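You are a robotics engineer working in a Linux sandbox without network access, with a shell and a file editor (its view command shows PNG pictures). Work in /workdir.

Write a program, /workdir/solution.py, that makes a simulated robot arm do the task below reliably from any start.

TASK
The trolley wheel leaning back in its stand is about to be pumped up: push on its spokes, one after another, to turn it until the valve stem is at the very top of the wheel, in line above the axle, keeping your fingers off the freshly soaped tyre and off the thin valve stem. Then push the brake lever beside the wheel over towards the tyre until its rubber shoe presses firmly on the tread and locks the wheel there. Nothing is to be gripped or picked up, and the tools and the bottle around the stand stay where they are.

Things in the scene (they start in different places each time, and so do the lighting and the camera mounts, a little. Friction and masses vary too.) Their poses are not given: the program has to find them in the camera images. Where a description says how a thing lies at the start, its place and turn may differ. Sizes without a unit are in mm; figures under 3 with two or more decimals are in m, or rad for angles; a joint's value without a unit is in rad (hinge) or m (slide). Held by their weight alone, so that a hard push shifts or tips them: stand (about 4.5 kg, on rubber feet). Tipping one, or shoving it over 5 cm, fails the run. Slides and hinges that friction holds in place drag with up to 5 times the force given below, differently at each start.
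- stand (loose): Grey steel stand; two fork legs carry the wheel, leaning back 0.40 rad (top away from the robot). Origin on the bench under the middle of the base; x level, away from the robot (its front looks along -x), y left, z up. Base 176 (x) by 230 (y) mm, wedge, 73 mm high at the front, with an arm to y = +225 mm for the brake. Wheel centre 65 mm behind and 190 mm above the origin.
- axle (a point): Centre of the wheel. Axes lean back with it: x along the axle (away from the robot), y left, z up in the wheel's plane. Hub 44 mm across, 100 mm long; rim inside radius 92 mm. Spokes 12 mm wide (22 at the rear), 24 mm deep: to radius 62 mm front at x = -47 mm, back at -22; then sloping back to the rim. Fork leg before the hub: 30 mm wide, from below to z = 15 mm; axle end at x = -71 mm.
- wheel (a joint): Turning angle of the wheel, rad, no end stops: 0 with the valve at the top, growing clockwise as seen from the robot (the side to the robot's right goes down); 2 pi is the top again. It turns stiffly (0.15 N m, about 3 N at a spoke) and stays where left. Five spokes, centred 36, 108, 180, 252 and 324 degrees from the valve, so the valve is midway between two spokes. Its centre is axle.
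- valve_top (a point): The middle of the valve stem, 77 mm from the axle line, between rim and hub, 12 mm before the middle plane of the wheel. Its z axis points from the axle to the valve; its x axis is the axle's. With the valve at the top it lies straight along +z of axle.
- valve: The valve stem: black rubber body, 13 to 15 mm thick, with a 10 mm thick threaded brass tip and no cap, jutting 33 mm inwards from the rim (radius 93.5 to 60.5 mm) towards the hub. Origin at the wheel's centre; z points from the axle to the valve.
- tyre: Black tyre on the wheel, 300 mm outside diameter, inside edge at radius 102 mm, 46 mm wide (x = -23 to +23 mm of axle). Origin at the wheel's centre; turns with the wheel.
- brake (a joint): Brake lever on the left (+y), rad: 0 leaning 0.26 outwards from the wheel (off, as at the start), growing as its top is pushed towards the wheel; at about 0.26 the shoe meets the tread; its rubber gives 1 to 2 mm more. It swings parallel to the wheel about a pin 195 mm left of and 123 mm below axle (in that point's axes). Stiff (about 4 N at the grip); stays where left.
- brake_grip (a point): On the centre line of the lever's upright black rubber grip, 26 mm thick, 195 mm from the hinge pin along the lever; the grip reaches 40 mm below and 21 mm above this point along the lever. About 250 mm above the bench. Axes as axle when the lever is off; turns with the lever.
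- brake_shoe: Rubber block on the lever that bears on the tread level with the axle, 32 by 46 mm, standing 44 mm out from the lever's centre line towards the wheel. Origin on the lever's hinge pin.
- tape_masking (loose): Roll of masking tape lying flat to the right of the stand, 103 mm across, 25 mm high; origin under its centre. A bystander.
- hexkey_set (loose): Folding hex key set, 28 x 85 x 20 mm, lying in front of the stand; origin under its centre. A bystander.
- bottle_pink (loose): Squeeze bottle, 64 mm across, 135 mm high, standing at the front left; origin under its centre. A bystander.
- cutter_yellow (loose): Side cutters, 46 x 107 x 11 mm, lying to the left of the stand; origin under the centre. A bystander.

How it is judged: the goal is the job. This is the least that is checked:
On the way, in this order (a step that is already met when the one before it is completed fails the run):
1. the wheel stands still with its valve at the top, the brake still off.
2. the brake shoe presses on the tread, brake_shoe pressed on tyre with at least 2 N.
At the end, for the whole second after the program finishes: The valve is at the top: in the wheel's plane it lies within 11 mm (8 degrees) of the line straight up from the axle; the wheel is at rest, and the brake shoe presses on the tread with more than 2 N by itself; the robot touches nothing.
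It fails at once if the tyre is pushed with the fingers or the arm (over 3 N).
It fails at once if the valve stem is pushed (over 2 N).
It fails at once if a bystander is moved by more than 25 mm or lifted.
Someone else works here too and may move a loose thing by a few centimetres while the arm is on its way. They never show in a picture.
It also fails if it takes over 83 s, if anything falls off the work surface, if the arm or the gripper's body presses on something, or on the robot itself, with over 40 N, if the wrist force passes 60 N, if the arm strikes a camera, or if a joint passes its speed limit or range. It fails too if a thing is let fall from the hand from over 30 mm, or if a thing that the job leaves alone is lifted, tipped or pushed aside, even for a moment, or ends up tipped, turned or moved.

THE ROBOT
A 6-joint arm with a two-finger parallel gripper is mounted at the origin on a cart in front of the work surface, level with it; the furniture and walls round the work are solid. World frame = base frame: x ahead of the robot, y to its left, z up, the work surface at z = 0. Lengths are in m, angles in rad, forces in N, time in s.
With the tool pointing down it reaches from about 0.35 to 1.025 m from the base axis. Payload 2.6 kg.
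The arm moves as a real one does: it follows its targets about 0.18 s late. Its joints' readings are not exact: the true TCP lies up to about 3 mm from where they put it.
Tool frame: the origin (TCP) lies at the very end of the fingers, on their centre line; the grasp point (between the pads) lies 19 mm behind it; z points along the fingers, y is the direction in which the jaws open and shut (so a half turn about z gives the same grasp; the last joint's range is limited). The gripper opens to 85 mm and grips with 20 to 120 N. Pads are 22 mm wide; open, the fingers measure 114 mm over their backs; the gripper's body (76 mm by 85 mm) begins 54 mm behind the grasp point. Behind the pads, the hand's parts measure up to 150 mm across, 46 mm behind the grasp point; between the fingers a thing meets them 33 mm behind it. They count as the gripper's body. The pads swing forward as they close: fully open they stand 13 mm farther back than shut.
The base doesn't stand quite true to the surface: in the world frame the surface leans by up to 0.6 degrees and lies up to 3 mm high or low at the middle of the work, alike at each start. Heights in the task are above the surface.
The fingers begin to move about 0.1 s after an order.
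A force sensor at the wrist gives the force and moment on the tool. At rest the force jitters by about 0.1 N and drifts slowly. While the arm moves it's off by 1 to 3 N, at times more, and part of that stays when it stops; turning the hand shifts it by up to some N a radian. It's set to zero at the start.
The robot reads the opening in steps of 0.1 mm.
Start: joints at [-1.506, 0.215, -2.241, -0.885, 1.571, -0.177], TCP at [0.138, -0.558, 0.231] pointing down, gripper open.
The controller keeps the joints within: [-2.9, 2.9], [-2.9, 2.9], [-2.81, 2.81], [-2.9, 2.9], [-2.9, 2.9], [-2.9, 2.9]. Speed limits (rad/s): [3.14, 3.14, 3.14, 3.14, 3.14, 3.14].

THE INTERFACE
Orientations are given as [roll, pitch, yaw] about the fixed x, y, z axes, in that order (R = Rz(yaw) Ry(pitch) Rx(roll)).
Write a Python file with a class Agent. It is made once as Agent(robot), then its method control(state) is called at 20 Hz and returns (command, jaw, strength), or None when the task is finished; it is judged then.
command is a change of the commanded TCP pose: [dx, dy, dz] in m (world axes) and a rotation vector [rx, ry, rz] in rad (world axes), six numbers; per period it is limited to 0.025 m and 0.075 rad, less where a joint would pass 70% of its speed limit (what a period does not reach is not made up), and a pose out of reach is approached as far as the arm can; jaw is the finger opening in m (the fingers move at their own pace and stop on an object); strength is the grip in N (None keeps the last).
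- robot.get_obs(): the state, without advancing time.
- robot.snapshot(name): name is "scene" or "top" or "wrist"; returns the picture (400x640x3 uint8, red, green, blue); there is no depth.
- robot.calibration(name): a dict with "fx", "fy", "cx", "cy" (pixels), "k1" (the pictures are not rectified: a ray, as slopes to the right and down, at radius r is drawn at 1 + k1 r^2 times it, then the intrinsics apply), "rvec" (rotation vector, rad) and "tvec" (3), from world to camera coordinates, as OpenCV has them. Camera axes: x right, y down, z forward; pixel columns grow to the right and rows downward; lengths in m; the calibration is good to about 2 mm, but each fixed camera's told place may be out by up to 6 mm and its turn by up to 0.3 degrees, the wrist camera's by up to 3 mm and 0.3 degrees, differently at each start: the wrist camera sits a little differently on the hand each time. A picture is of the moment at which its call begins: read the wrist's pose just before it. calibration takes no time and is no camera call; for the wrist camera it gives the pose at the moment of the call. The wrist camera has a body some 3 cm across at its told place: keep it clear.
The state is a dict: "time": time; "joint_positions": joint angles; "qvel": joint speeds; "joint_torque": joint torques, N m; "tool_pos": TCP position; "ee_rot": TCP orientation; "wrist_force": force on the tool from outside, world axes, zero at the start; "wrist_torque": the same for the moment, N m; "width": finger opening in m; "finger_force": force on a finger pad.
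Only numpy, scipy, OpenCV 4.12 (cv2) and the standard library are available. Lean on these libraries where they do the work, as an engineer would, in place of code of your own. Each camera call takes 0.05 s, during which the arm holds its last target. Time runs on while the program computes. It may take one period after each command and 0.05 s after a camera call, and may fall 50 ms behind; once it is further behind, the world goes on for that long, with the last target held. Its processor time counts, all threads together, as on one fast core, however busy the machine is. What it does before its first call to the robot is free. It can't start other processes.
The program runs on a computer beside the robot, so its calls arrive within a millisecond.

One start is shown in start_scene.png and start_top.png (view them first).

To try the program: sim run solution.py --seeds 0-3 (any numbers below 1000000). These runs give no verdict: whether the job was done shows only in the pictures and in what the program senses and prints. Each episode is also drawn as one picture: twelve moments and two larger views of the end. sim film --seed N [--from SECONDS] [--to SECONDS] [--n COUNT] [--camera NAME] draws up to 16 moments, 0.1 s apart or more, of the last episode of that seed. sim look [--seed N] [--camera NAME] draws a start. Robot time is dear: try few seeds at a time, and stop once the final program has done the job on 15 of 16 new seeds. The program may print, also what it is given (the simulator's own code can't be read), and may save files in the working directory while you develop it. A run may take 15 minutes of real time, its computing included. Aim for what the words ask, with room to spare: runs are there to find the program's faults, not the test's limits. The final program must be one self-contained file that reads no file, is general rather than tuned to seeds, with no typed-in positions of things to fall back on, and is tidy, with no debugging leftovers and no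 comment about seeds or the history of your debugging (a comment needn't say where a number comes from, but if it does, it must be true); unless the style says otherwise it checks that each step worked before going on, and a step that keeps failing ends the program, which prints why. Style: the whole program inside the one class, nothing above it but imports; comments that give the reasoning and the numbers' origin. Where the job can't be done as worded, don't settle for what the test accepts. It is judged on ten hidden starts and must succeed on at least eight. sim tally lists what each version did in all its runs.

View /workdir/start_scene.png

View /workdir/start_top.png

```bash
cd /workdir; ls -la; sim --help; sim run --help; sim look --help; sim film --help; nproc; python3 -c "import numpy, scipy, cv2; print(numpy.__version__, scipy.__version__, cv2.__version__)"
```

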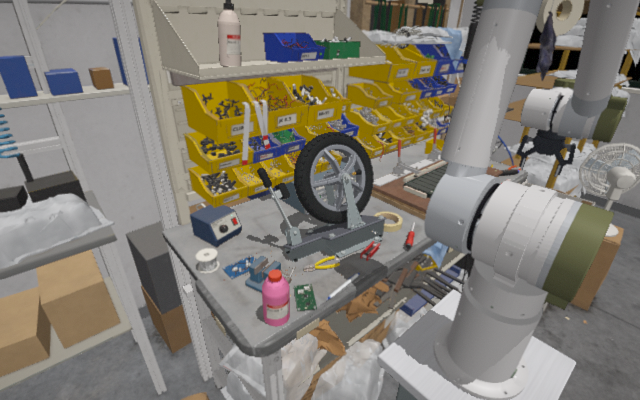

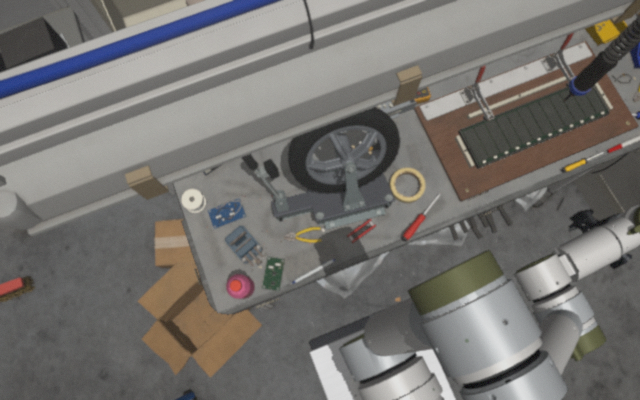

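```text
total 792
drwxr-xr-x  3 agent agent   4096 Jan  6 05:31 .
drwxr-xr-x 23 root  root    4096 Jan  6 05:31 ..
drwxr-xr-x  2 agent agent   4096 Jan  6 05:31 pics
-rw-r--r--  1 agent agent 399085 Jan  1  1970 start_scene.png
-rw-r--r--  1 agent agent 395320 Jan  1  1970 start_top.png
usage: sim [-h] {run,look,film,tally} ...

positional arguments:
  {run,look,film,tally}

options:
  -h, --help            show this help message and exit
usage: sim run [-h] [--seeds SEEDS] [--film] program

positional arguments:
  program

options:
  -h, --help     show this help message and exit
  --seeds SEEDS
  --film
usage: sim look [-h] [--seed SEED] [--camera CAMERA]

options:
  -h, --help       show this help message and exit
  --seed SEED
  --camera CAMERA
usage: sim film [-h] [--seed SEED] [--from START] [--to STOP] [--n N]
                [--camera CAMERA]

options:
  -h, --help       show this help message and exit
  --seed SEED
  --from START
  --to STOP
  --n N
  --camera CAMERA
4
2.3.5 1.16.1 4.12.0
```

```bash
cd /workdir; mkdir -p dev; cat > dev/p0.py <<'E'
import numpy as np, cv2, pickle, os, time
class Agent:
    def __init__(s, robot):
        s.r=robot
    def control(s, st):
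        print(st)
        d={}
        for n in ['scene','top','wrist']:
            c=s.r.calibration(n); im=s.r.snapshot(n); d[n]=(c,im); 
            R=cv2.Rodrigues(np.array(c['rvec'],float))[0]
            print(n,c,'pos',-R.T@np.array(c['tvec']),'\n',R.T)
        d['st']=st
        pickle.dump(d,open('/workdir/dev/s0_%d.pk'%(time.time()*1000),'wb'))
        return None
E
sim run dev/p0.py --seeds 0-3; ls dev pics
```

```text
seed 0: ran (1.45 s)
  peaks (forces smoothed over 0.04 s; joint_speed as a share of its limit): {'wrist_N': 0.39, 'joint_speed': 0.0}
  printed:
    {'time': 0.0, 'joint_positions': array([-1.50551276,  0.22103546, -2.2411968 , -0.88062464,  1.5708077 ,
           -0.17751885]), 'qvel': array([ 0.00039457,  0.0024719 , -0.00703894,  0.00344125, -0.00190331,
            0.00020839]), 'joint_torque': array([-5.17618762e-03, -3.50289752e+01,  3.16825134e+01, -6.58939831e+00,
           -3.45561295e-03,  1.19437042e-02]), 'tool_pos': array([ 0.13813086, -0.55633752,  0.22672502]), 'ee_rot': array([-3.13967224,  0.01063939, -1.32798375]), 'wrist_force': array([0., 0., 0.]), 'wrist_torque': array([-4.21478765e-05, -5.93034088e-04,  3.58732487e-04]), 'finger_force': 0.0, 'width': 0.08539799999999999}
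    scene {'fx': 327.3621362614598, 'fy': 327.3621362614598, 'cx': 316.4496808842136, 'cy': 200.37649653912925, 'k1': -0.03238684672542352, 'rvec': array([ 0.94015362, -2.21754065,  1.27821247]), 'tvec': array([0.33253727, 0.31744142, 0.69869752])} pos [-0.10617162  0.54286792  0.62733589] 
     [[-0.68750766 -0.34808511  0.63731466]
     [-0.72594824  0.35147893 -0.59115287]
     [-0.01823116 -0.86907958 -0.49433623]]
    top {'fx': 502.21146010060954, 'fy': 502.21146010060954, 'cx': 320.12899272277593, 'cy': 194.15004360638923, 'k1': -0.03444819556998464, 'rvec': array([ 1.7915227 , -2.35852577,  0.33815855]), 'tvec': array([0.15427185, 0.53347714, 1.33210427])} pos [0.18699056 0.12118138 1.42592042] 
     [[-0.26944345 -0.92670357  0.26195558]
     [-0.96297433  0.25673544 -0.08226386]
     [ 0.00898093 -0.27442196 -0.96156743]]
    wrist {'fx': 322.82886733025543, 'fy': 322.82886733025543, 'cx': 321.1660791795647, 'cy': 205.7051862450945, 'k1': -0.05349921067336766, 'rvec': array([-0.37236636,  3.04248853,  0.4941389 ]), 'tvec': array([0.00826396, 0.50254149, 0.55665817])} pos [ 0.16448978 -0.63176718  0.36918547] 
     [[-0.97056345 -0.22911664 -0.07424387]
     [-0.24083657  0.92059805  0.3074036 ]
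     [-0.00208252  0.31623534 -0.94867849]]
seed 1: ran (1.45 s)
  peaks (forces smoothed over 0.04 s; joint_speed as a share of its limit): {'wrist_N': 0.39, 'joint_speed': 0.0}
  printed:
    {'time': 0.0, 'joint_positions': array([-1.50550395,  0.22104354, -2.24120909, -0.88063341,  1.57081019,
           -0.17749554]), 'qvel': array([-0.00086707,  0.00336127, -0.00676985,  0.00412464,  0.00160746,
            0.0018003 ]), 'joint_torque': array([ 1.37749067e-03, -3.50686053e+01,  3.16974712e+01, -6.58491016e+00,
            2.99404730e-02,  2.79984236e-02]), 'tool_pos': array([ 0.13813602, -0.55633106,  0.22671676]), 'ee_rot': array([-3.13966799,  0.0106504 , -1.32799823]), 'wrist_force': array([0., 0., 0.]), 'wrist_torque': array([0.0068736 , 0.00458214, 0.00259005]), 'finger_force': 0.0, 'width': 0.08539799999999999}
    scene {'fx': 327.3621362614598, 'fy': 327.3621362614598, 'cx': 316.4496808842136, 'cy': 200.37649653912925, 'k1': -0.03238684672542352, 'rvec': array([ 1.00036674, -2.1889731 ,  1.27164396]), 'tvec': array([0.36468513, 0.33139869, 0.69067173])} pos [-0.08999869  0.56127181  0.62985869] 
     [[-0.65485459 -0.37513679  0.65607762]
     [-0.75575437  0.32402662 -0.56907125]
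     [ 0.00089295 -0.86849245 -0.49570159]]
    top {'fx': 502.21146010060954, 'fy': 502.21146010060954, 'cx': 320.12899272277593, 'cy': 194.15004360638923, 'k1': -0.03444819556998464, 'rvec': array([ 1.70313558, -2.44270907,  0.31477963]), 'tvec': array([0.16918485, 0.49358046, 1.33997856])} pos [0.18676367 0.11045817 1.4215154 ] 
     [[-3.45691630e-01 -9.07518536e-01  2.38552726e-01]
     [-9.38347924e-01  3.34519406e-01 -8.71776315e-02]
     [-6.85199624e-04 -2.53982033e-01 -9.67208694e-01]]
    wrist {'fx': 322.82886733025543, 'fy': 322.82886733025543, 'cx': 321.1660791795647, 'cy': 205.7051862450945, 'k1': -0.05349921067336766, 'rvec': array([-0.37236636,  3.04248853,  0.4941389 ]), 'tvec': array([0.00826143, 0.50254081, 0.55665979])} pos [ 0.16448728 -0.63176766  0.36918721] 
     [[-0.97056345 -0.22911664 -0.07424387]
     [-0.24083657  0.92059805  0.3074036 ]
     [-0.00208252  0.31623534 -0.94867849]]
seed 2: ran (1.45 s)
  peaks (forces smoothed over 0.04 s; joint_speed as a share of its limit): {'wrist_N': 0.39, 'joint_speed': 0.0}
  printed:
    {'time': 0.0, 'joint_positions': array([-1.50549208,  0.22104384, -2.24120342, -0.88062546,  1.5708006 ,
           -0.17748847]), 'qvel': array([-0.00109459,  0.00222218, -0.0040517 ,  0.00485883,  0.00072343,
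           -0.00113313]), 'joint_torque': array([-5.06761909e-03, -3.50952450e+01,  3.16813324e+01, -6.59000079e+00,
           -7.13346281e-04, -2.19146779e-02]), 'tool_pos': array([ 0.13814041, -0.55633064,  0.22671739]), 'ee_rot': array([-3.13967705,  0.01065465, -1.32799343]), 'wrist_force': array([0., 0., 0.]), 'wrist_torque': array([-0.00010552,  0.00099858,  0.00075303]), 'finger_force': 0.0, 'width': 0.08539799999999999}
    scene {'fx': 327.3621362614598, 'fy': 327.3621362614598, 'cx': 316.4496808842136, 'cy': 200.37649653912925, 'k1': -0.03238684672542352, 'rvec': array([ 0.99507073, -2.20482806,  1.27645192]), 'tvec': array([0.32733478, 0.33047204, 0.70340825])} pos [-0.11083054  0.54263102  0.6359333 ] 
     [[-0.6645751  -0.37813512  0.64447946]
     [-0.7471886   0.32820555 -0.57791896]
     [ 0.00700972 -0.86561825 -0.50065548]]
    top {'fx': 502.21146010060954, 'fy': 502.21146010060954, 'cx': 320.12899272277593, 'cy': 194.15004360638923, 'k1': -0.03444819556998464, 'rvec': array([ 1.75809872, -2.38318402,  0.32206834]), 'tvec': array([0.15358616, 0.517785  , 1.36113852])} pos [0.17305588 0.1031457  1.45044845] 
     [[-0.2947948  -0.92054565  0.256304  ]
     [-0.95555659  0.28476711 -0.07628435]
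     [-0.00276372 -0.26740121 -0.96358132]]
    wrist {'fx': 322.82886733025543, 'fy': 322.82886733025543, 'cx': 321.1660791795647, 'cy': 205.7051862450945, 'k1': -0.05349921067336766, 'rvec': array([-0.37236636,  3.04248853,  0.4941389 ]), 'tvec': array([0.00825769, 0.50253924, 0.55666184])} pos [ 0.16448345 -0.63176775  0.36918964] 
     [[-0.97056345 -0.22911664 -0.07424387]
     [-0.24083657  0.92059805  0.3074036 ]
     [-0.00208252  0.31623534 -0.94867849]]
seed 3: ran (1.45 s)
  peaks (forces smoothed over 0.04 s; joint_speed as a share of its limit): {'wrist_N': 0.39, 'joint_speed': 0.0}
  printed:
    {'time': 0.0, 'joint_positions': array([-1.50550063,  0.22104226, -2.24121223, -0.88062646,  1.57082205,
           -0.17750019]), 'qvel': array([-0.00139505,  0.00395122, -0.00501223,  0.00522201, -0.00074247,
           -0.00070468]), 'joint_torque': array([-3.03621504e-02, -3.51400025e+01,  3.16745238e+01, -6.55609505e+00,
            1.35479355e-02, -4.47894578e-03]), 'tool_pos': array([ 0.13814047, -0.55632721,  0.22671441]), 'ee_rot': array([-3.13965471,  0.01065696, -1.32799026]), 'wrist_force': array([0., 0., 0.]), 'wrist_torque': array([-0.00541121,  0.00084754,  0.0041251 ]), 'finger_force': 0.0, 'width': 0.08539799999999999}
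    scene {'fx': 327.3621362614598, 'fy': 327.3621362614598, 'cx': 316.4496808842136, 'cy': 200.37649653912925, 'k1': -0.03238684672542352, 'rvec': array([ 1.03002265, -2.1867432 ,  1.2882532 ]), 'tvec': array([0.33883152, 0.34770344, 0.70112549])} pos [-0.1012746   0.55433811  0.6401048 ] 
     [[-0.64854202 -0.3921938   0.65236284]
     [-0.76070575  0.30373831 -0.57364606]
     [ 0.02683284 -0.86828974 -0.49533113]]
    top {'fx': 502.21146010060954, 'fy': 502.21146010060954, 'cx': 320.12899272277593, 'cy': 194.15004360638923, 'k1': -0.03444819556998464, 'rvec': array([ 1.79631455, -2.37061516,  0.31705757]), 'tvec': array([0.13863384, 0.52004643, 1.35845257])} pos [0.18830262 0.10268225 1.44535791] 
     [[-0.2714849  -0.93064168  0.24536099]
     [-0.96241089  0.2604331  -0.07707066]
     [ 0.00782504 -0.2570616  -0.96636334]]
    wrist {'fx': 322.82886733025543, 'fy': 322.82886733025543, 'cx': 321.1660791795647, 'cy': 205.7051862450945, 'k1': -0.05349921067336766, 'rvec': array([-0.37236636,  3.04248853,  0.4941389 ]), 'tvec': array([0.00826212, 0.50254014, 0.55665887])} pos [ 0.16448773 -0.6317666   0.36918655] 
     [[-0.97056345 -0.22911664 -0.07424387]
     [-0.24083657  0.92059805  0.3074036 ]
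     [-0.00208252  0.31623534 -0.94867849]]
4 run
dev:
p0.py
s0_1799213492991.pk
s0_1799213493004.pk
s0_1799213493025.pk
s0_1799213493085.pk

pics:
```

```bash
cd /workdir; cat > dev/v0.py <<'E'
import pickle,glob,cv2,numpy as np
fs=sorted(glob.glob('dev/s0_*.pk'))
rows=[];w=[]
for f in fs:
    d=pickle.load(open(f,'rb'))
    a=cv2.resize(d['scene'][1][100:340,200:460],None,fx=2,fy=2,interpolation=cv2.INTER_CUBIC)
    b=cv2.resize(d['top'][1][70:310,200:460],None,fx=2,fy=2,interpolation=cv2.INTER_CUBIC)
    rows.append(np.vstack([a,b]))
cv2.imwrite('dev/a.png',np.hstack(rows)[...,::-1])
cv2.imwrite('dev/b.png',d['wrist'][1][...,::-1])
E
python3 dev/v0.py
```

View /workdir/dev/a.png

View /workdir/dev/b.png

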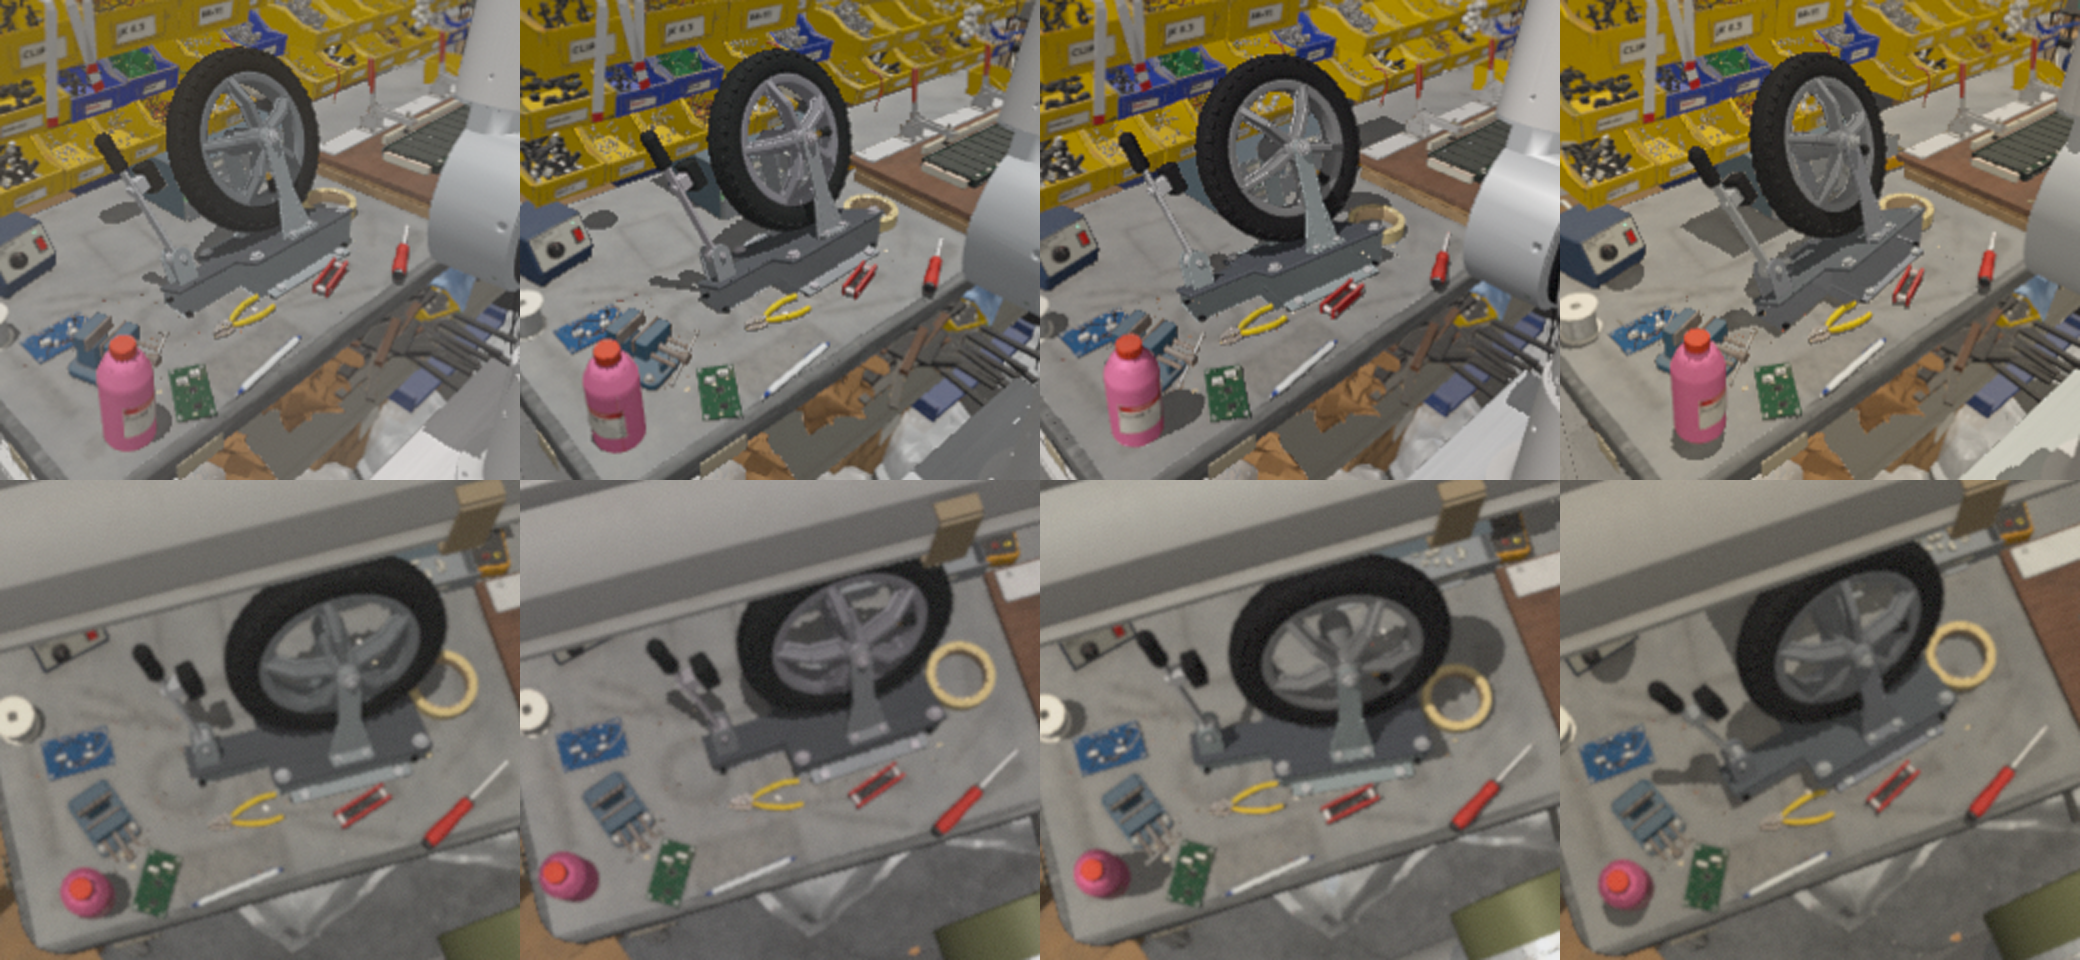

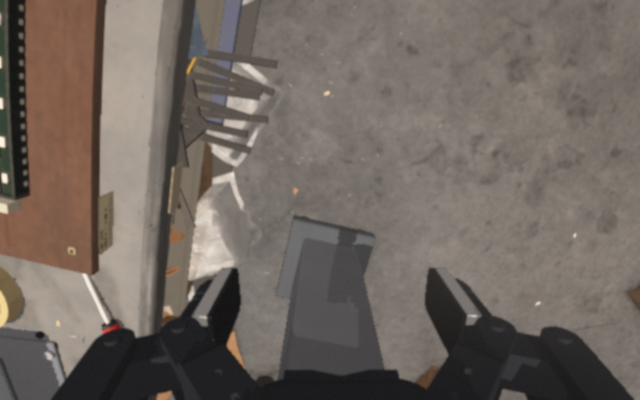

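```bash
cd /workdir; cat > dev/v1.py <<'E'
import pickle,glob,cv2,numpy as np
from scipy.spatial.transform import Rotation as Ro
np.set_printoptions(precision=4,suppress=True)
fs=sorted(glob.glob('dev/s0_*.pk'))
def ray(c,u,v):
    K=np.array([[c['fx'],0,c['cx']],[0,c['fy'],c['cy']],[0,0,1]])
    p=cv2.undistortPoints(np.array([[[u,v]]],float),K,np.array([c['k1'],0,0,0]))[0,0]
    R=cv2.Rodrigues(c['rvec'])[0]; d=R.T@np.r_[p,1]
    return -R.T@c['tvec'],d/np.linalg.norm(d)
def tri(rs):
    A=sum(np.eye(3)-np.outer(d,d) for o,d in rs); b=sum((np.eye(3)-np.outer(d,d))@o for o,d in rs); return np.linalg.solve(A,b)
P=[((275,141),(347,672)),((810,139),(862,657)),((1303,146),(1350,672)),((1855,137),(1864,658))]
G=[((111,150),(148,662)),((655,149),(662,658)),((1134,152),(1153,647)),((1703,166),(1664,694))]
B=[((124,345),(82,888)),((607,348),(554,872)),((1129,343),(1095,868)),((1697,339),(1618,882))]
for i,f in enumerate(fs):
    d=pickle.load(open(f,'rb'))
    for Q in P,G,B:
        a,b=Q[i]
        print(tri([ray(d['scene'][0],200+(a[0]-520*i)/2,100+a[1]/2),ray(d['top'][0],200+(b[0]-520*i)/2,70+(b[1]-480)/2)]),end=' ')
    print()
st=d['st'];c=d['wrist'][0];R=cv2.Rodrigues(c['rvec'])[0];Rt=Ro.from_euler('xyz',st['ee_rot']).as_matrix()
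print(Rt,Rt.T@(-R.T@c['tvec']-st['tool_pos']),'\n',Rt.T@R.T)
E
python3 dev/v1.py; sim look --seed 5; sim look --seed 5 --camera side; ls pics; sim tally
```

```text
[ 0.5494 -0.1443  0.1971] [0.6208 0.1045 0.2411] [0.3863 0.2606 0.1318] 
[ 0.5605 -0.148   0.209 ] [0.6185 0.1041 0.241 ] [0.4083 0.3109 0.1369] 
[ 0.5497 -0.1078  0.1998] [0.65   0.13   0.2279] [0.4153 0.2889 0.123 ] 
[ 0.5391 -0.1061  0.2212] [0.5755 0.1444 0.2403] [0.3931 0.2817 0.142 ] 
[[ 0.2404 -0.9707 -0.0007]
 [-0.9706 -0.2404  0.0108]
 [-0.0107 -0.0019 -0.9999]] [ 0.078  -0.0077 -0.1433] 
 [[ 0.0005 -0.952  -0.3061]
 [ 1.      0.0005 -0.    ]
 [ 0.0002 -0.3061  0.952 ]]
picture: /workdir/pics/look_1.png
look_1.png
version 1, dev/p0.py: 4 runs, on seeds 0-3; peak wrist force 0 N, highest fall 0 mm, largest shift of a thing to be left alone 0 mm
The program as it stands hasn't run.
refused: cameras: scene, top, wrist
```

```bash
cd /workdir; cat > dev/p1.py <<'E'
import numpy as np, cv2, pickle, os, time
from scipy.spatial.transform import Rotation as Ro, Slerp
np.set_printoptions(precision=4,suppress=True,linewidth=200)
class Agent:
    def __init__(s, robot):
        s.r=robot; s.g=s.run(); s.log=[]; s.pics=[]; s.jaw=0.0
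    def control(s, st):
        s.st=st; s.log.append(st)
        c=next(s.g,None)
        if c is None:
            pickle.dump((s.log,s.pics),open('/workdir/dev/s1_%d.pk'%(time.time()*1000),'wb')); return None
        return c,s.jaw,None
    def move(s,p,R,T):
        p0,R0=s.p,s.R; n=int(T*20); rv=(R*R0.inv()).as_rotvec()
        for i in range(1,n+1):
            u=i/n; u=u*u*(3-2*u)
            q=p0+u*(p-p0); Q=Ro.from_rotvec(u*rv)*R0
            c=np.r_[q-s.p,(Q*s.R.inv()).as_rotvec()]; s.p,s.R=q,Q
            yield c
    def wait(s,T):
        for i in range(int(T*20)): yield np.zeros(6)
    def snap(s,names):
        print(s.st['time'],s.st['joint_positions'],s.st['tool_pos']-s.p,(Ro.from_euler('xyz',s.st['ee_rot'])*s.R.inv()).as_rotvec(),s.st['wrist_force'])
        s.pics.append({n:(s.r.calibration(n),s.r.snapshot(n)) for n in names}); s.pics[-1]['st']=s.st
    def run(s):
        s.p=s.st['tool_pos'].copy(); s.R=Ro.from_euler('xyz',s.st['ee_rot'])
        yield from s.wait(.5)
        s.snap(['scene','top'])
        A=Ro.from_euler('y',0.4); T=A*Ro.from_matrix(np.array([[0,0,1],[0,-1,0],[1,0,0.]]).T)
        C=np.array([.615,-.125,.19])
        yield from s.move(np.array([.33,-.40,.33]),Ro.from_euler('z',-.8)*Ro.from_euler('y',.5)*T,2)
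        yield from s.move(C+A.apply([-.17,0,0.02]),Ro.from_euler('y',.2)*T,2)
        yield from s.wait(.8)
        s.snap(['scene','top','wrist'])
        yield from s.move(C+A.apply([-.14,0,-0.01]),T,1.5)
        yield from s.wait(.8)
        s.snap(['scene','top','wrist'])
        yield from s.move(C+A.apply([-.14,.1,0.03]),T,1.5)
        yield from s.wait(.8)
        s.snap(['scene','top','wrist'])
        yield from s.move(C+A.apply([-.14,.24,0.06]),T,1.5)
        yield from s.wait(.8)
        s.snap(['scene','top','wrist'])
E
sim run dev/p1.py --seeds 0-0; ls dev pics run* 
```

```text
seed 0: ran (14.2 s)
  peaks (forces smoothed over 0.04 s; joint_speed as a share of its limit): {'wrist_N': 1.15, 'joint_speed': 0.3}
  printed:
    0.5 [-1.5056  0.2212 -2.2408 -0.8806  1.5708 -0.1775] [-0.     -0.0002  0.0001] [-0.0002  0.     -0.0001] [-0.1387 -0.1303 -0.2456]
    5.4 [-0.7701  0.9472 -2.7269 -2.8962  2.1815 -0.5084] [ 0.0397 -0.034   0.0177] [0.0047 0.0125 0.0032] [-0.9357 -0.2836 -1.1758]
    7.85 [-0.7781  1.0514 -2.4721 -2.8963  2.2821 -0.4235] [ 0.0754 -0.0636  0.0472] [0.0156 0.061  0.0308] [-0.5806 -0.314  -1.1139]
    10.3 [-0.5412  0.9347 -2.5083 -2.8963  2.0852 -0.271 ] [ 0.082  -0.0683  0.0521] [0.0166 0.07   0.0349] [-0.5717 -0.8235 -0.7147]
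    12.75 [-0.1716  0.8407 -2.4887 -2.8511  1.762  -0.08  ] [ 0.0835 -0.0688  0.0545] [0.0151 0.0693 0.0354] [-0.8539 -0.4226 -0.6762]
seed 0 drawn, picture: /workdir/pics/film_5_0.png
1 run
dev:
a.png
b.png
p0.py
p1.py
s0_1799213492991.pk
s0_1799213493004.pk
s0_1799213493025.pk
s0_1799213493085.pk
s1_1799213598478.pk
v0.py
v1.py

pics:
film_5_0.png
look_1.png
ls: cannot access 'run*': No such file or directory
```

View /workdir/pics/film_5_0.png

```bash
cd /workdir; cat > dev/kin.py <<'E'
import pickle,glob,cv2,numpy as np
from scipy.spatial.transform import Rotation as Ro
from scipy.optimize import least_squares
np.set_printoptions(precision=4,suppress=True,linewidth=200)
log,pics=pickle.load(open(sorted(glob.glob('dev/s1_*.pk'))[0],'rb'))
Q=np.array([s['joint_positions'] for s in log]);P=np.array([s['tool_pos'] for s in log]);R=Ro.from_euler('xyz',[s['ee_rot'] for s in log])
def fk(q,p,sg):
    d1,a2,a3,d4,d5,d6,o6=p
    r=lambda a,x:Ro.from_euler(a,x)
    R1=r('z',q[:,0]);R2=R1*r('y',q[:,1]);R3=R2*r('y',-q[:,2]);R4=R3*r('y',q[:,3]);R5=R4*r('z',sg[0]*q[:,4])
    pos=np.array([0,0,d1])+R2.apply([0,0,a2])+R3.apply([0,0,a3])+R4.apply([0,d4,d5])+R5.apply([0,sg[1]*d6,0])
    R6=R5*r('y',sg[2]*q[:,5]+o6)*r('x',-sg[1]*np.pi/2)
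    return pos,R6
import itertools
for sg in itertools.product([1,-1],repeat=3):
    def res(p):
        a,b=fk(Q,p,sg); return np.r_[(a-P).ravel(),(b*R.inv()).as_rotvec().ravel()]
    r=least_squares(res,[.12,.45,.45,.1,.1,.25,0.3]); print(sg,r.cost,r.x)
cv2.imwrite('dev/a.png',np.vstack([np.hstack([p[n][1] for n in ['scene','top','wrist']]) for p in pics[1:]])[...,::-1])
E
python3 dev/kin.py
```

View /workdir/dev/a.png

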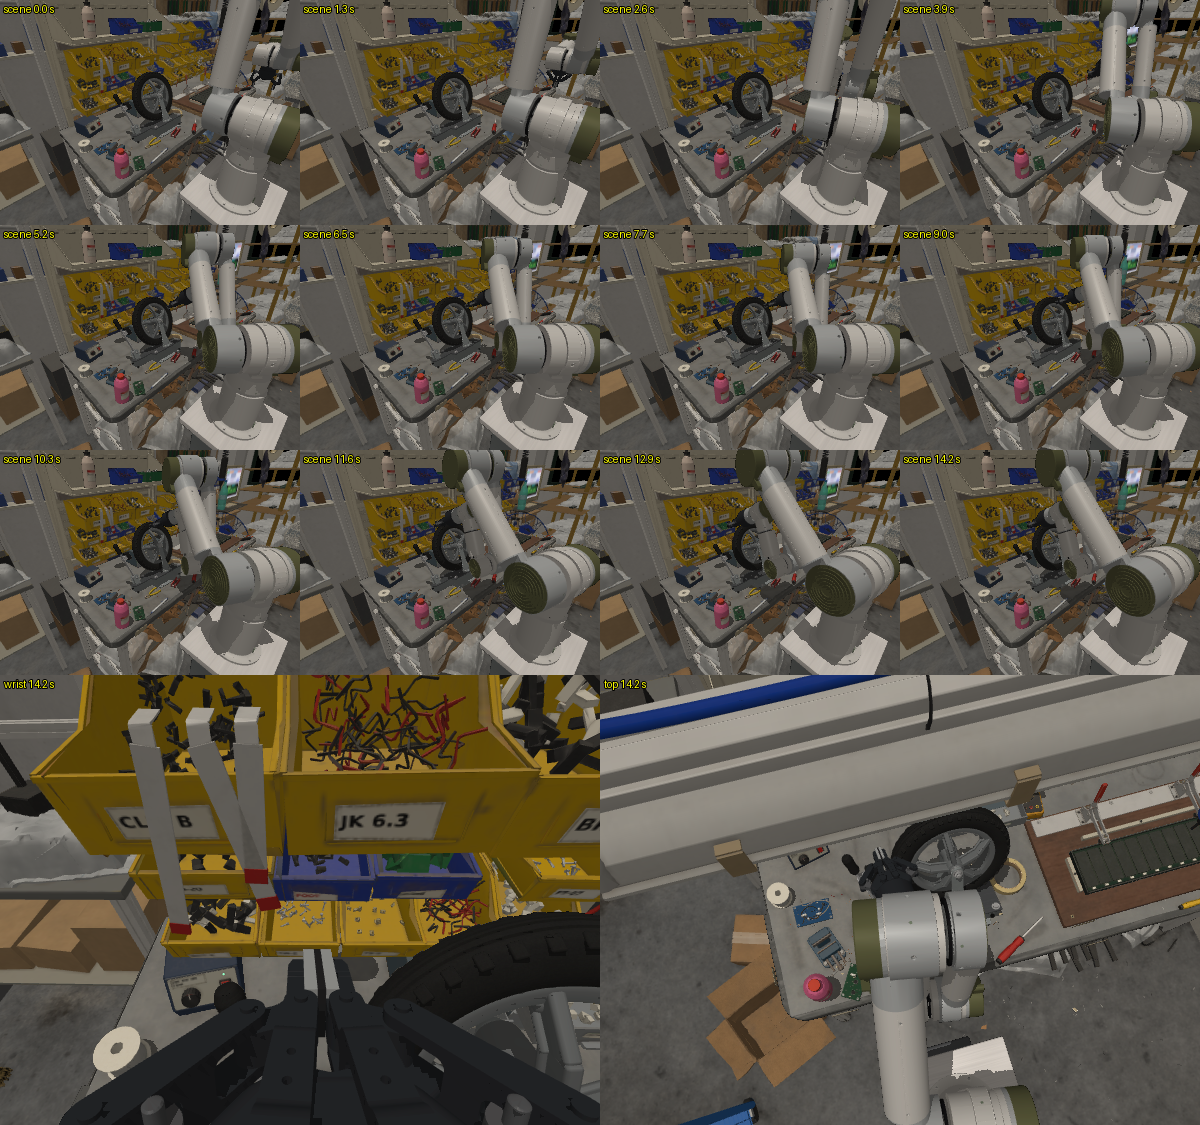

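```text
(1, 1, 1) 1209.0265391334462 [ 0.3252  0.4439  0.374   0.1015  0.2344 -0.2381  0.3   ]
(1, 1, -1) 1209.0265391334465 [ 0.3252  0.4438  0.374   0.1015  0.2344 -0.2381  0.3   ]
(1, -1, 1) 8.271611632619647 [ 0.3252  0.4439  0.374   0.1015  0.2344  0.2381 -0.9217]
(1, -1, -1) 3.527131263584021e-29 [ 0.3252  0.4439  0.374   0.1015  0.2344  0.2381 -1.5708]
(-1, 1, 1) 114.54022358312629 [-0.0453  0.4735  0.2356  0.2011  0.362   0.0104 -1.5708]
(-1, 1, -1) 122.20242953473004 [-0.0453  0.4735  0.2356  0.2011  0.362   0.0104 -2.2065]
(-1, -1, 1) 675.4734684010052 [-0.0453  0.4735  0.2356  0.2011  0.362  -0.0104 -0.8279]
(-1, -1, -1) 672.2783480974304 [-0.0453  0.4735  0.2356  0.2011  0.362  -0.0104 -1.5705]
```

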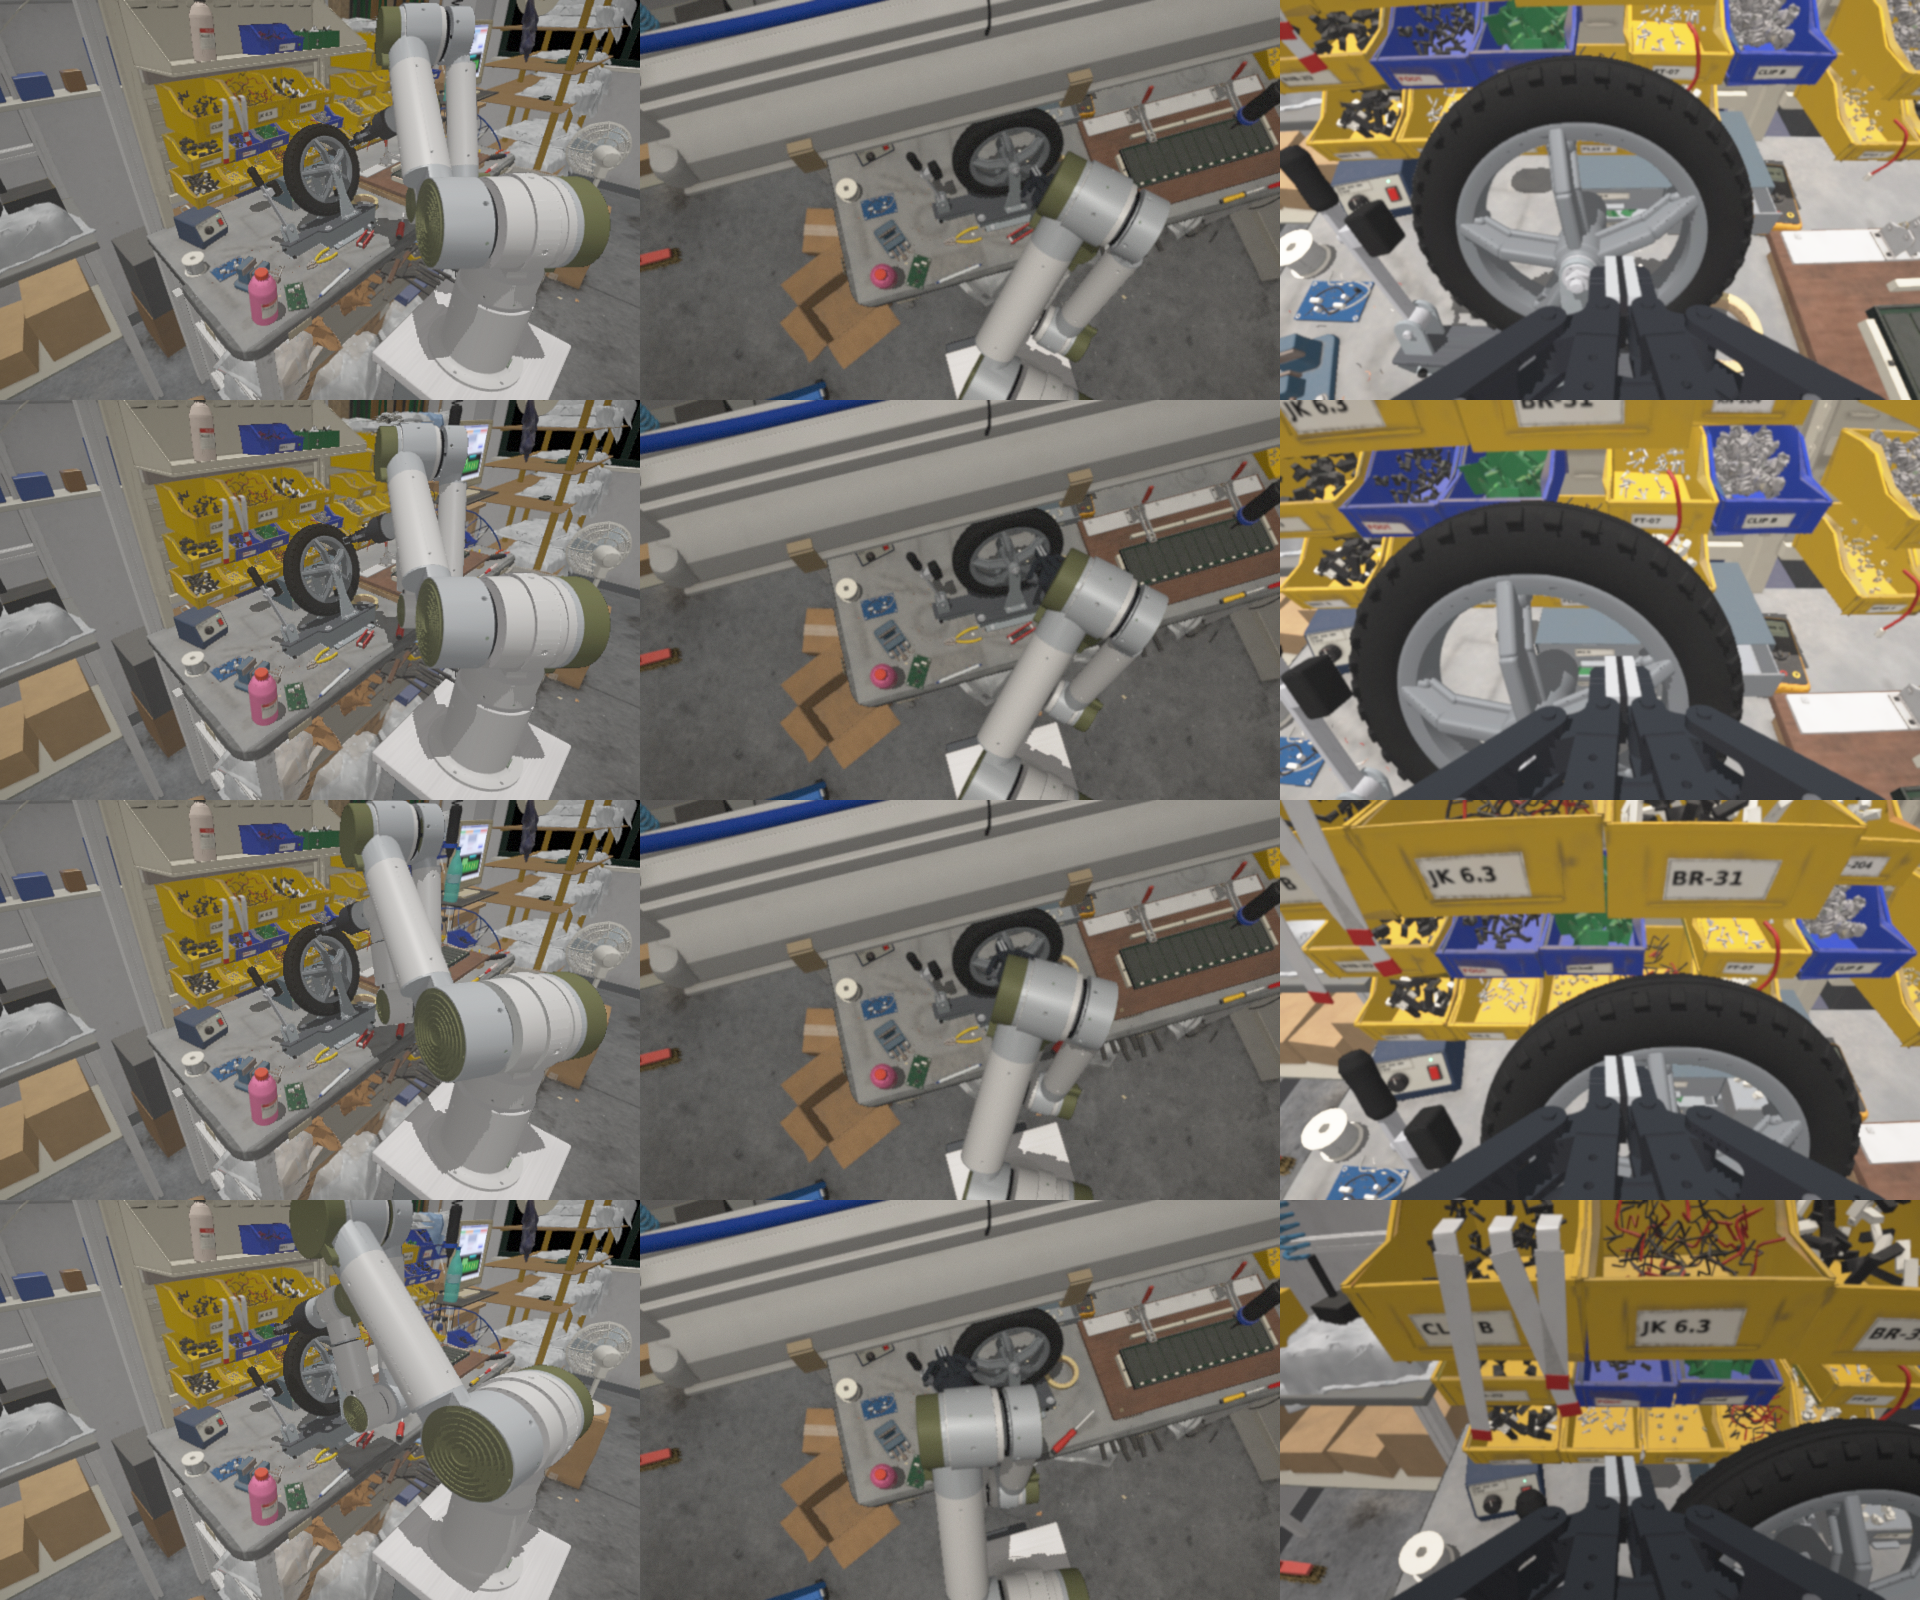

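```bash
cd /workdir; cat > dev/ik.py <<'E'
import numpy as np
from scipy.spatial.transform import Rotation as Ro
np.set_printoptions(precision=2,suppress=True,linewidth=200)
d1,a2,a3,d4,d5,d6=.3252,.4439,.374,.1015,.2344,.2381
def ik(p,R):
    M=R.as_matrix(); z=M[:,2]; W=p-d6*z
    q1=np.arctan2(W[1],W[0])-np.arcsin(d4/np.hypot(W[0],W[1]))
    R1=Ro.from_euler('z',q1); zl=R1.inv().apply(z); w=R1.inv().apply(W)
    q5=np.arccos(-zl[1]); ph=np.arctan2(-zl[2],zl[0])
    J=np.array([w[0]-d5*np.sin(ph),w[2]-d5*np.cos(ph)-d1]); d=np.hypot(*J)
    q3=-(np.pi-np.arccos((a2*a2+a3*a3-d*d)/(2*a2*a3)))
    q2=np.arctan2(J[0],J[1])-np.arccos((a2*a2+d*d-a3*a3)/(2*a2*d))
    q4=ph-q2+q3
    R5=R1*Ro.from_euler('y',ph)*Ro.from_euler('z',q5)
    q6=-((R5.inv()*R*Ro.from_euler('x',-np.pi/2)).as_rotvec()[1]+np.pi/2); q6=(q6+np.pi)%(2*np.pi)-np.pi
    return np.array([q1,q2,q3,q4,q5,q6]),R1.apply([J[0],0,J[1]+d1])
T=Ro.from_matrix(np.array([[0,0,1],[0,-1,0],[1,0,0.]]).T)
if __name__=='__main__':
    print(ik(np.array([0.13813086, -0.55633752,  0.22672502]),Ro.from_euler('xyz',[-3.13967224,  0.01063939, -1.32798375])))
    import itertools
    st=[(np.array([x,y,.19]),Ro.from_euler('z',a)*Ro.from_euler('y',.4)) for x in(.57,.66) for y in (-.18,-.07) for a in(-.35,0,.35)]
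    def rep(name,f):
        o=[ik(*x) for C,A in st for x in f(C,A)]; q=np.array([a for a,b in o]); J=np.array([b for a,b in o])
        print(name,q.min(0),q.max(0),'J4 z',J[:,2].min().round(3),'r',np.hypot(J[:,0],J[:,1]).min().round(3))
    for t in (.3,.4,.5,.6):
        rep('stroke %.1f'%t,lambda C,A:[(C+(A*Ro.from_euler('x',b)).apply([x,0,.052]),A*Ro.from_euler('x',b)*Ro.from_euler('y',t)*T) for b in(-.8,0,.8) for x in(-.035,-.085)])
        rep('brake %.1f'%t,lambda C,A:[(C+A.apply([x,y,.07]),A*Ro.from_euler('y',t)*T) for y in(.28,.2) for x in(.01,-.06)])
        for el in (.5,.6,.7,.8):
          for D in (.28,.33):
            def f(C,A):
                R=A*Ro.from_euler('y',t)*T
                return [(C+A.apply([-D*np.cos(el),0,D*np.sin(el)])-R.apply([.078,-.0077,-.1433]),R)]
            rep('   look t%.1f el%.1f D%.2f'%(t,el,D),f)
E
python3 dev/ik.py
```

```text
(array([-1.51,  0.22, -2.24, -0.88,  1.57, -0.18]), array([ 0.02, -0.33,  0.47]))
stroke 0.3 [-0.97  0.31 -2.78 -3.32  1.08 -1.57] [-0.    1.27 -2.2  -1.22  2.55  0.74] J4 z 0.177 r 0.139
brake 0.3 [-0.54  0.77 -2.97 -3.55  1.07 -0.67] [ 0.33  1.41 -1.84 -1.99  2.21  0.48] J4 z 0.225 r 0.085
   look t0.3 el0.5 D0.28 [-1.03  0.41 -2.92 -3.49  1.46 -1.27] [-0.21  1.4  -2.53 -1.81  2.42  0.09] J4 z 0.232 r 0.095
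   look t0.3 el0.5 D0.33 [-1.1    nan   nan   nan  1.45 -1.39] [-0.19   nan   nan   nan  2.43  0.1 ] J4 z 0.271 r 0.058
   look t0.3 el0.6 D0.28 [-0.97  0.4  -2.86 -3.21  1.47 -1.19] [-0.21  1.15 -2.49 -1.82  2.41  0.09] J4 z 0.248 r 0.122
   look t0.3 el0.6 D0.33 [-1.04  0.07 -2.99 -3.3   1.46 -1.29] [-0.2   1.12 -2.53 -1.41  2.42  0.09] J4 z 0.29 r 0.09
   look t0.3 el0.7 D0.28 [-0.91  0.4  -2.79 -3.    1.47 -1.12] [-0.22  0.96 -2.44 -1.83  2.39  0.08] J4 z 0.262 r 0.149
   look t0.3 el0.7 D0.33 [-0.97  0.11 -2.89 -2.91  1.47 -1.19] [-0.22  0.78 -2.47 -1.48  2.4   0.09] J4 z 0.306 r 0.123
   look t0.3 el0.8 D0.28 [-0.86  0.41 -2.73 -2.83  1.48 -1.04] [-0.23  0.85 -2.38 -1.85  2.37  0.08] J4 z 0.273 r 0.177
   look t0.3 el0.8 D0.33 [-0.9   0.15 -2.79 -2.68  1.48 -1.09] [-0.22  0.63 -2.4  -1.55  2.38  0.08] J4 z 0.32 r 0.157
stroke 0.4 [-0.95  0.23 -2.79 -3.25  1.01 -1.52] [ 0.02  1.22 -2.2  -0.95  2.49  0.69] J4 z 0.196 r 0.142
brake 0.4 [-0.5   0.64 -3.   -3.25  1.13 -0.68] [ 0.31  1.17 -1.86 -1.84  2.12  0.5 ] J4 z 0.258 r 0.089
   look t0.4 el0.5 D0.28 [-1.02  0.29 -2.99 -3.52  1.47 -1.3 ] [-0.21  1.44 -2.55 -1.64  2.32  0.1 ] J4 z 0.26 r 0.081
   look t0.4 el0.5 D0.33 [-1.1    nan   nan   nan  1.46 -1.41] [-0.19   nan   nan   nan  2.33  0.11] J4 z 0.299 r 0.045
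   look t0.4 el0.6 D0.28 [-0.97  0.27 -2.93 -3.11  1.48 -1.23] [-0.21  1.08 -2.5  -1.64  2.31  0.1 ] J4 z 0.276 r 0.107
   look t0.4 el0.6 D0.33 [-1.03 -0.02 -3.06 -3.15  1.47 -1.31] [-0.2   1.   -2.52 -1.25  2.32  0.1 ] J4 z 0.318 r 0.076
   look t0.4 el0.7 D0.28 [-0.91  0.27 -2.86 -2.87  1.48 -1.15] [-0.22  0.87 -2.45 -1.65  2.3   0.09] J4 z 0.29 r 0.134
   look t0.4 el0.7 D0.33 [-0.97  0.01 -2.93 -2.71  1.48 -1.22] [-0.22  0.63 -2.46 -1.31  2.31  0.1 ] J4 z 0.335 r 0.109
   look t0.4 el0.8 D0.28 [-0.86  0.29 -2.78 -2.68  1.49 -1.08] [-0.23  0.73 -2.4  -1.66  2.28  0.09] J4 z 0.301 r 0.162
   look t0.4 el0.8 D0.33 [-0.9   0.05 -2.82 -2.47  1.48 -1.13] [-0.23  0.48 -2.4  -1.36  2.29  0.09] J4 z 0.348 r 0.142
stroke 0.5 [-0.94  0.17 -2.8  -3.18  0.95 -1.48] [ 0.04  1.15 -2.13 -0.73  2.43  0.63] J4 z 0.213 r 0.14
brake 0.5 [-0.46  0.49 -2.98 -2.75  1.19 -0.69] [ 0.29  0.79 -1.87 -1.69  2.04  0.52] J4 z 0.291 r 0.096
   look t0.5 el0.5 D0.28 [-1.02  0.18 -3.1  -3.65  1.48 -1.32] [-0.21  1.56 -2.54 -1.49  2.23  0.11] J4 z 0.29 r 0.07
   look t0.5 el0.5 D0.33 [-1.1    nan   nan   nan  1.47 -1.41] [-0.19   nan   nan   nan  2.24  0.12] J4 z 0.329 r 0.035
   look t0.5 el0.6 D0.28 [-0.96  0.17 -2.98 -2.96  1.49 -1.25] [-0.22  0.94 -2.5  -1.47  2.22  0.11] J4 z 0.306 r 0.096
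   look t0.5 el0.6 D0.33 [-1.03 -0.14 -3.05 -2.81  1.48 -1.33] [-0.21  0.71 -2.5  -1.12  2.23  0.11] J4 z 0.348 r 0.066
   look t0.5 el0.7 D0.28 [-0.91  0.17 -2.89 -2.67  1.49 -1.18] [-0.22  0.72 -2.45 -1.47  2.2   0.1 ] J4 z 0.32 r 0.122
   look t0.5 el0.7 D0.33 [-0.96 -0.1  -2.93 -2.4   1.49 -1.24] [-0.22  0.4  -2.45 -1.15  2.22  0.11] J4 z 0.364 r 0.098
   look t0.5 el0.8 D0.28 [-0.85  0.18 -2.81 -2.47  1.5  -1.11] [-0.23  0.58 -2.4  -1.48  2.19  0.09] J4 z 0.331 r 0.15
   look t0.5 el0.8 D0.33 [-0.89 -0.05 -2.83 -2.19  1.49 -1.16] [-0.23  0.36 -2.39 -1.2   2.2   0.1 ] J4 z 0.378 r 0.13
stroke 0.6 [-0.93  0.11 -2.83 -3.08  0.91 -1.43] [ 0.06  1.07 -2.04 -0.54  2.39  0.57] J4 z 0.229 r 0.141
brake 0.6 [-0.42  0.27 -2.92 -2.27  1.25 -0.68] [ 0.27  0.73 -1.85 -1.52  1.96  0.54] J4 z 0.324 r 0.106
   look t0.6 el0.5 D0.28 [-1.01   nan   nan   nan  1.49 -1.32] [-0.21   nan   nan   nan  2.13  0.12] J4 z 0.321 r 0.063
   look t0.6 el0.5 D0.33 [-1.09   nan   nan   nan  1.49 -1.41] [-0.2    nan   nan   nan  2.14  0.13] J4 z 0.36 r 0.029
   look t0.6 el0.6 D0.28 [-0.96  0.08 -2.99 -2.68  1.5  -1.26] [-0.22  0.73 -2.49 -1.33  2.12  0.11] J4 z 0.337 r 0.088
   look t0.6 el0.6 D0.33 [-1.02 -0.27 -2.99 -2.3   1.49 -1.34] [-0.21  0.31 -2.48 -1.    2.13  0.12] J4 z 0.379 r 0.059
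   look t0.6 el0.7 D0.28 [-0.9   0.08 -2.9  -2.38  1.5  -1.2 ] [-0.22  0.5  -2.44 -1.32  2.11  0.11] J4 z 0.351 r 0.114
   look t0.6 el0.7 D0.33 [-0.95 -0.23 -2.89 -2.01  1.5  -1.26] [-0.22  0.24 -2.42 -1.02  2.12  0.11] J4 z 0.395 r 0.09
   look t0.6 el0.8 D0.28 [-0.85  0.09 -2.82 -2.19  1.51 -1.13] [-0.23  0.43 -2.39 -1.32  2.1   0.1 ] J4 z 0.362 r 0.141
   look t0.6 el0.8 D0.33 [-0.89 -0.17 -2.8  -1.86  1.5  -1.18] [-0.23  0.23 -2.37 -1.05  2.11  0.1 ] J4 z 0.409 r 0.122
/workdir/dev/ik.py:11: RuntimeWarning: invalid value encountered in arccos
  q3=-(np.pi-np.arccos((a2*a2+a3*a3-d*d)/(2*a2*a3)))
/workdir/dev/ik.py:12: RuntimeWarning: invalid value encountered in arccos
  q2=np.arctan2(J[0],J[1])-np.arccos((a2*a2+d*d-a3*a3)/(2*a2*d))
```

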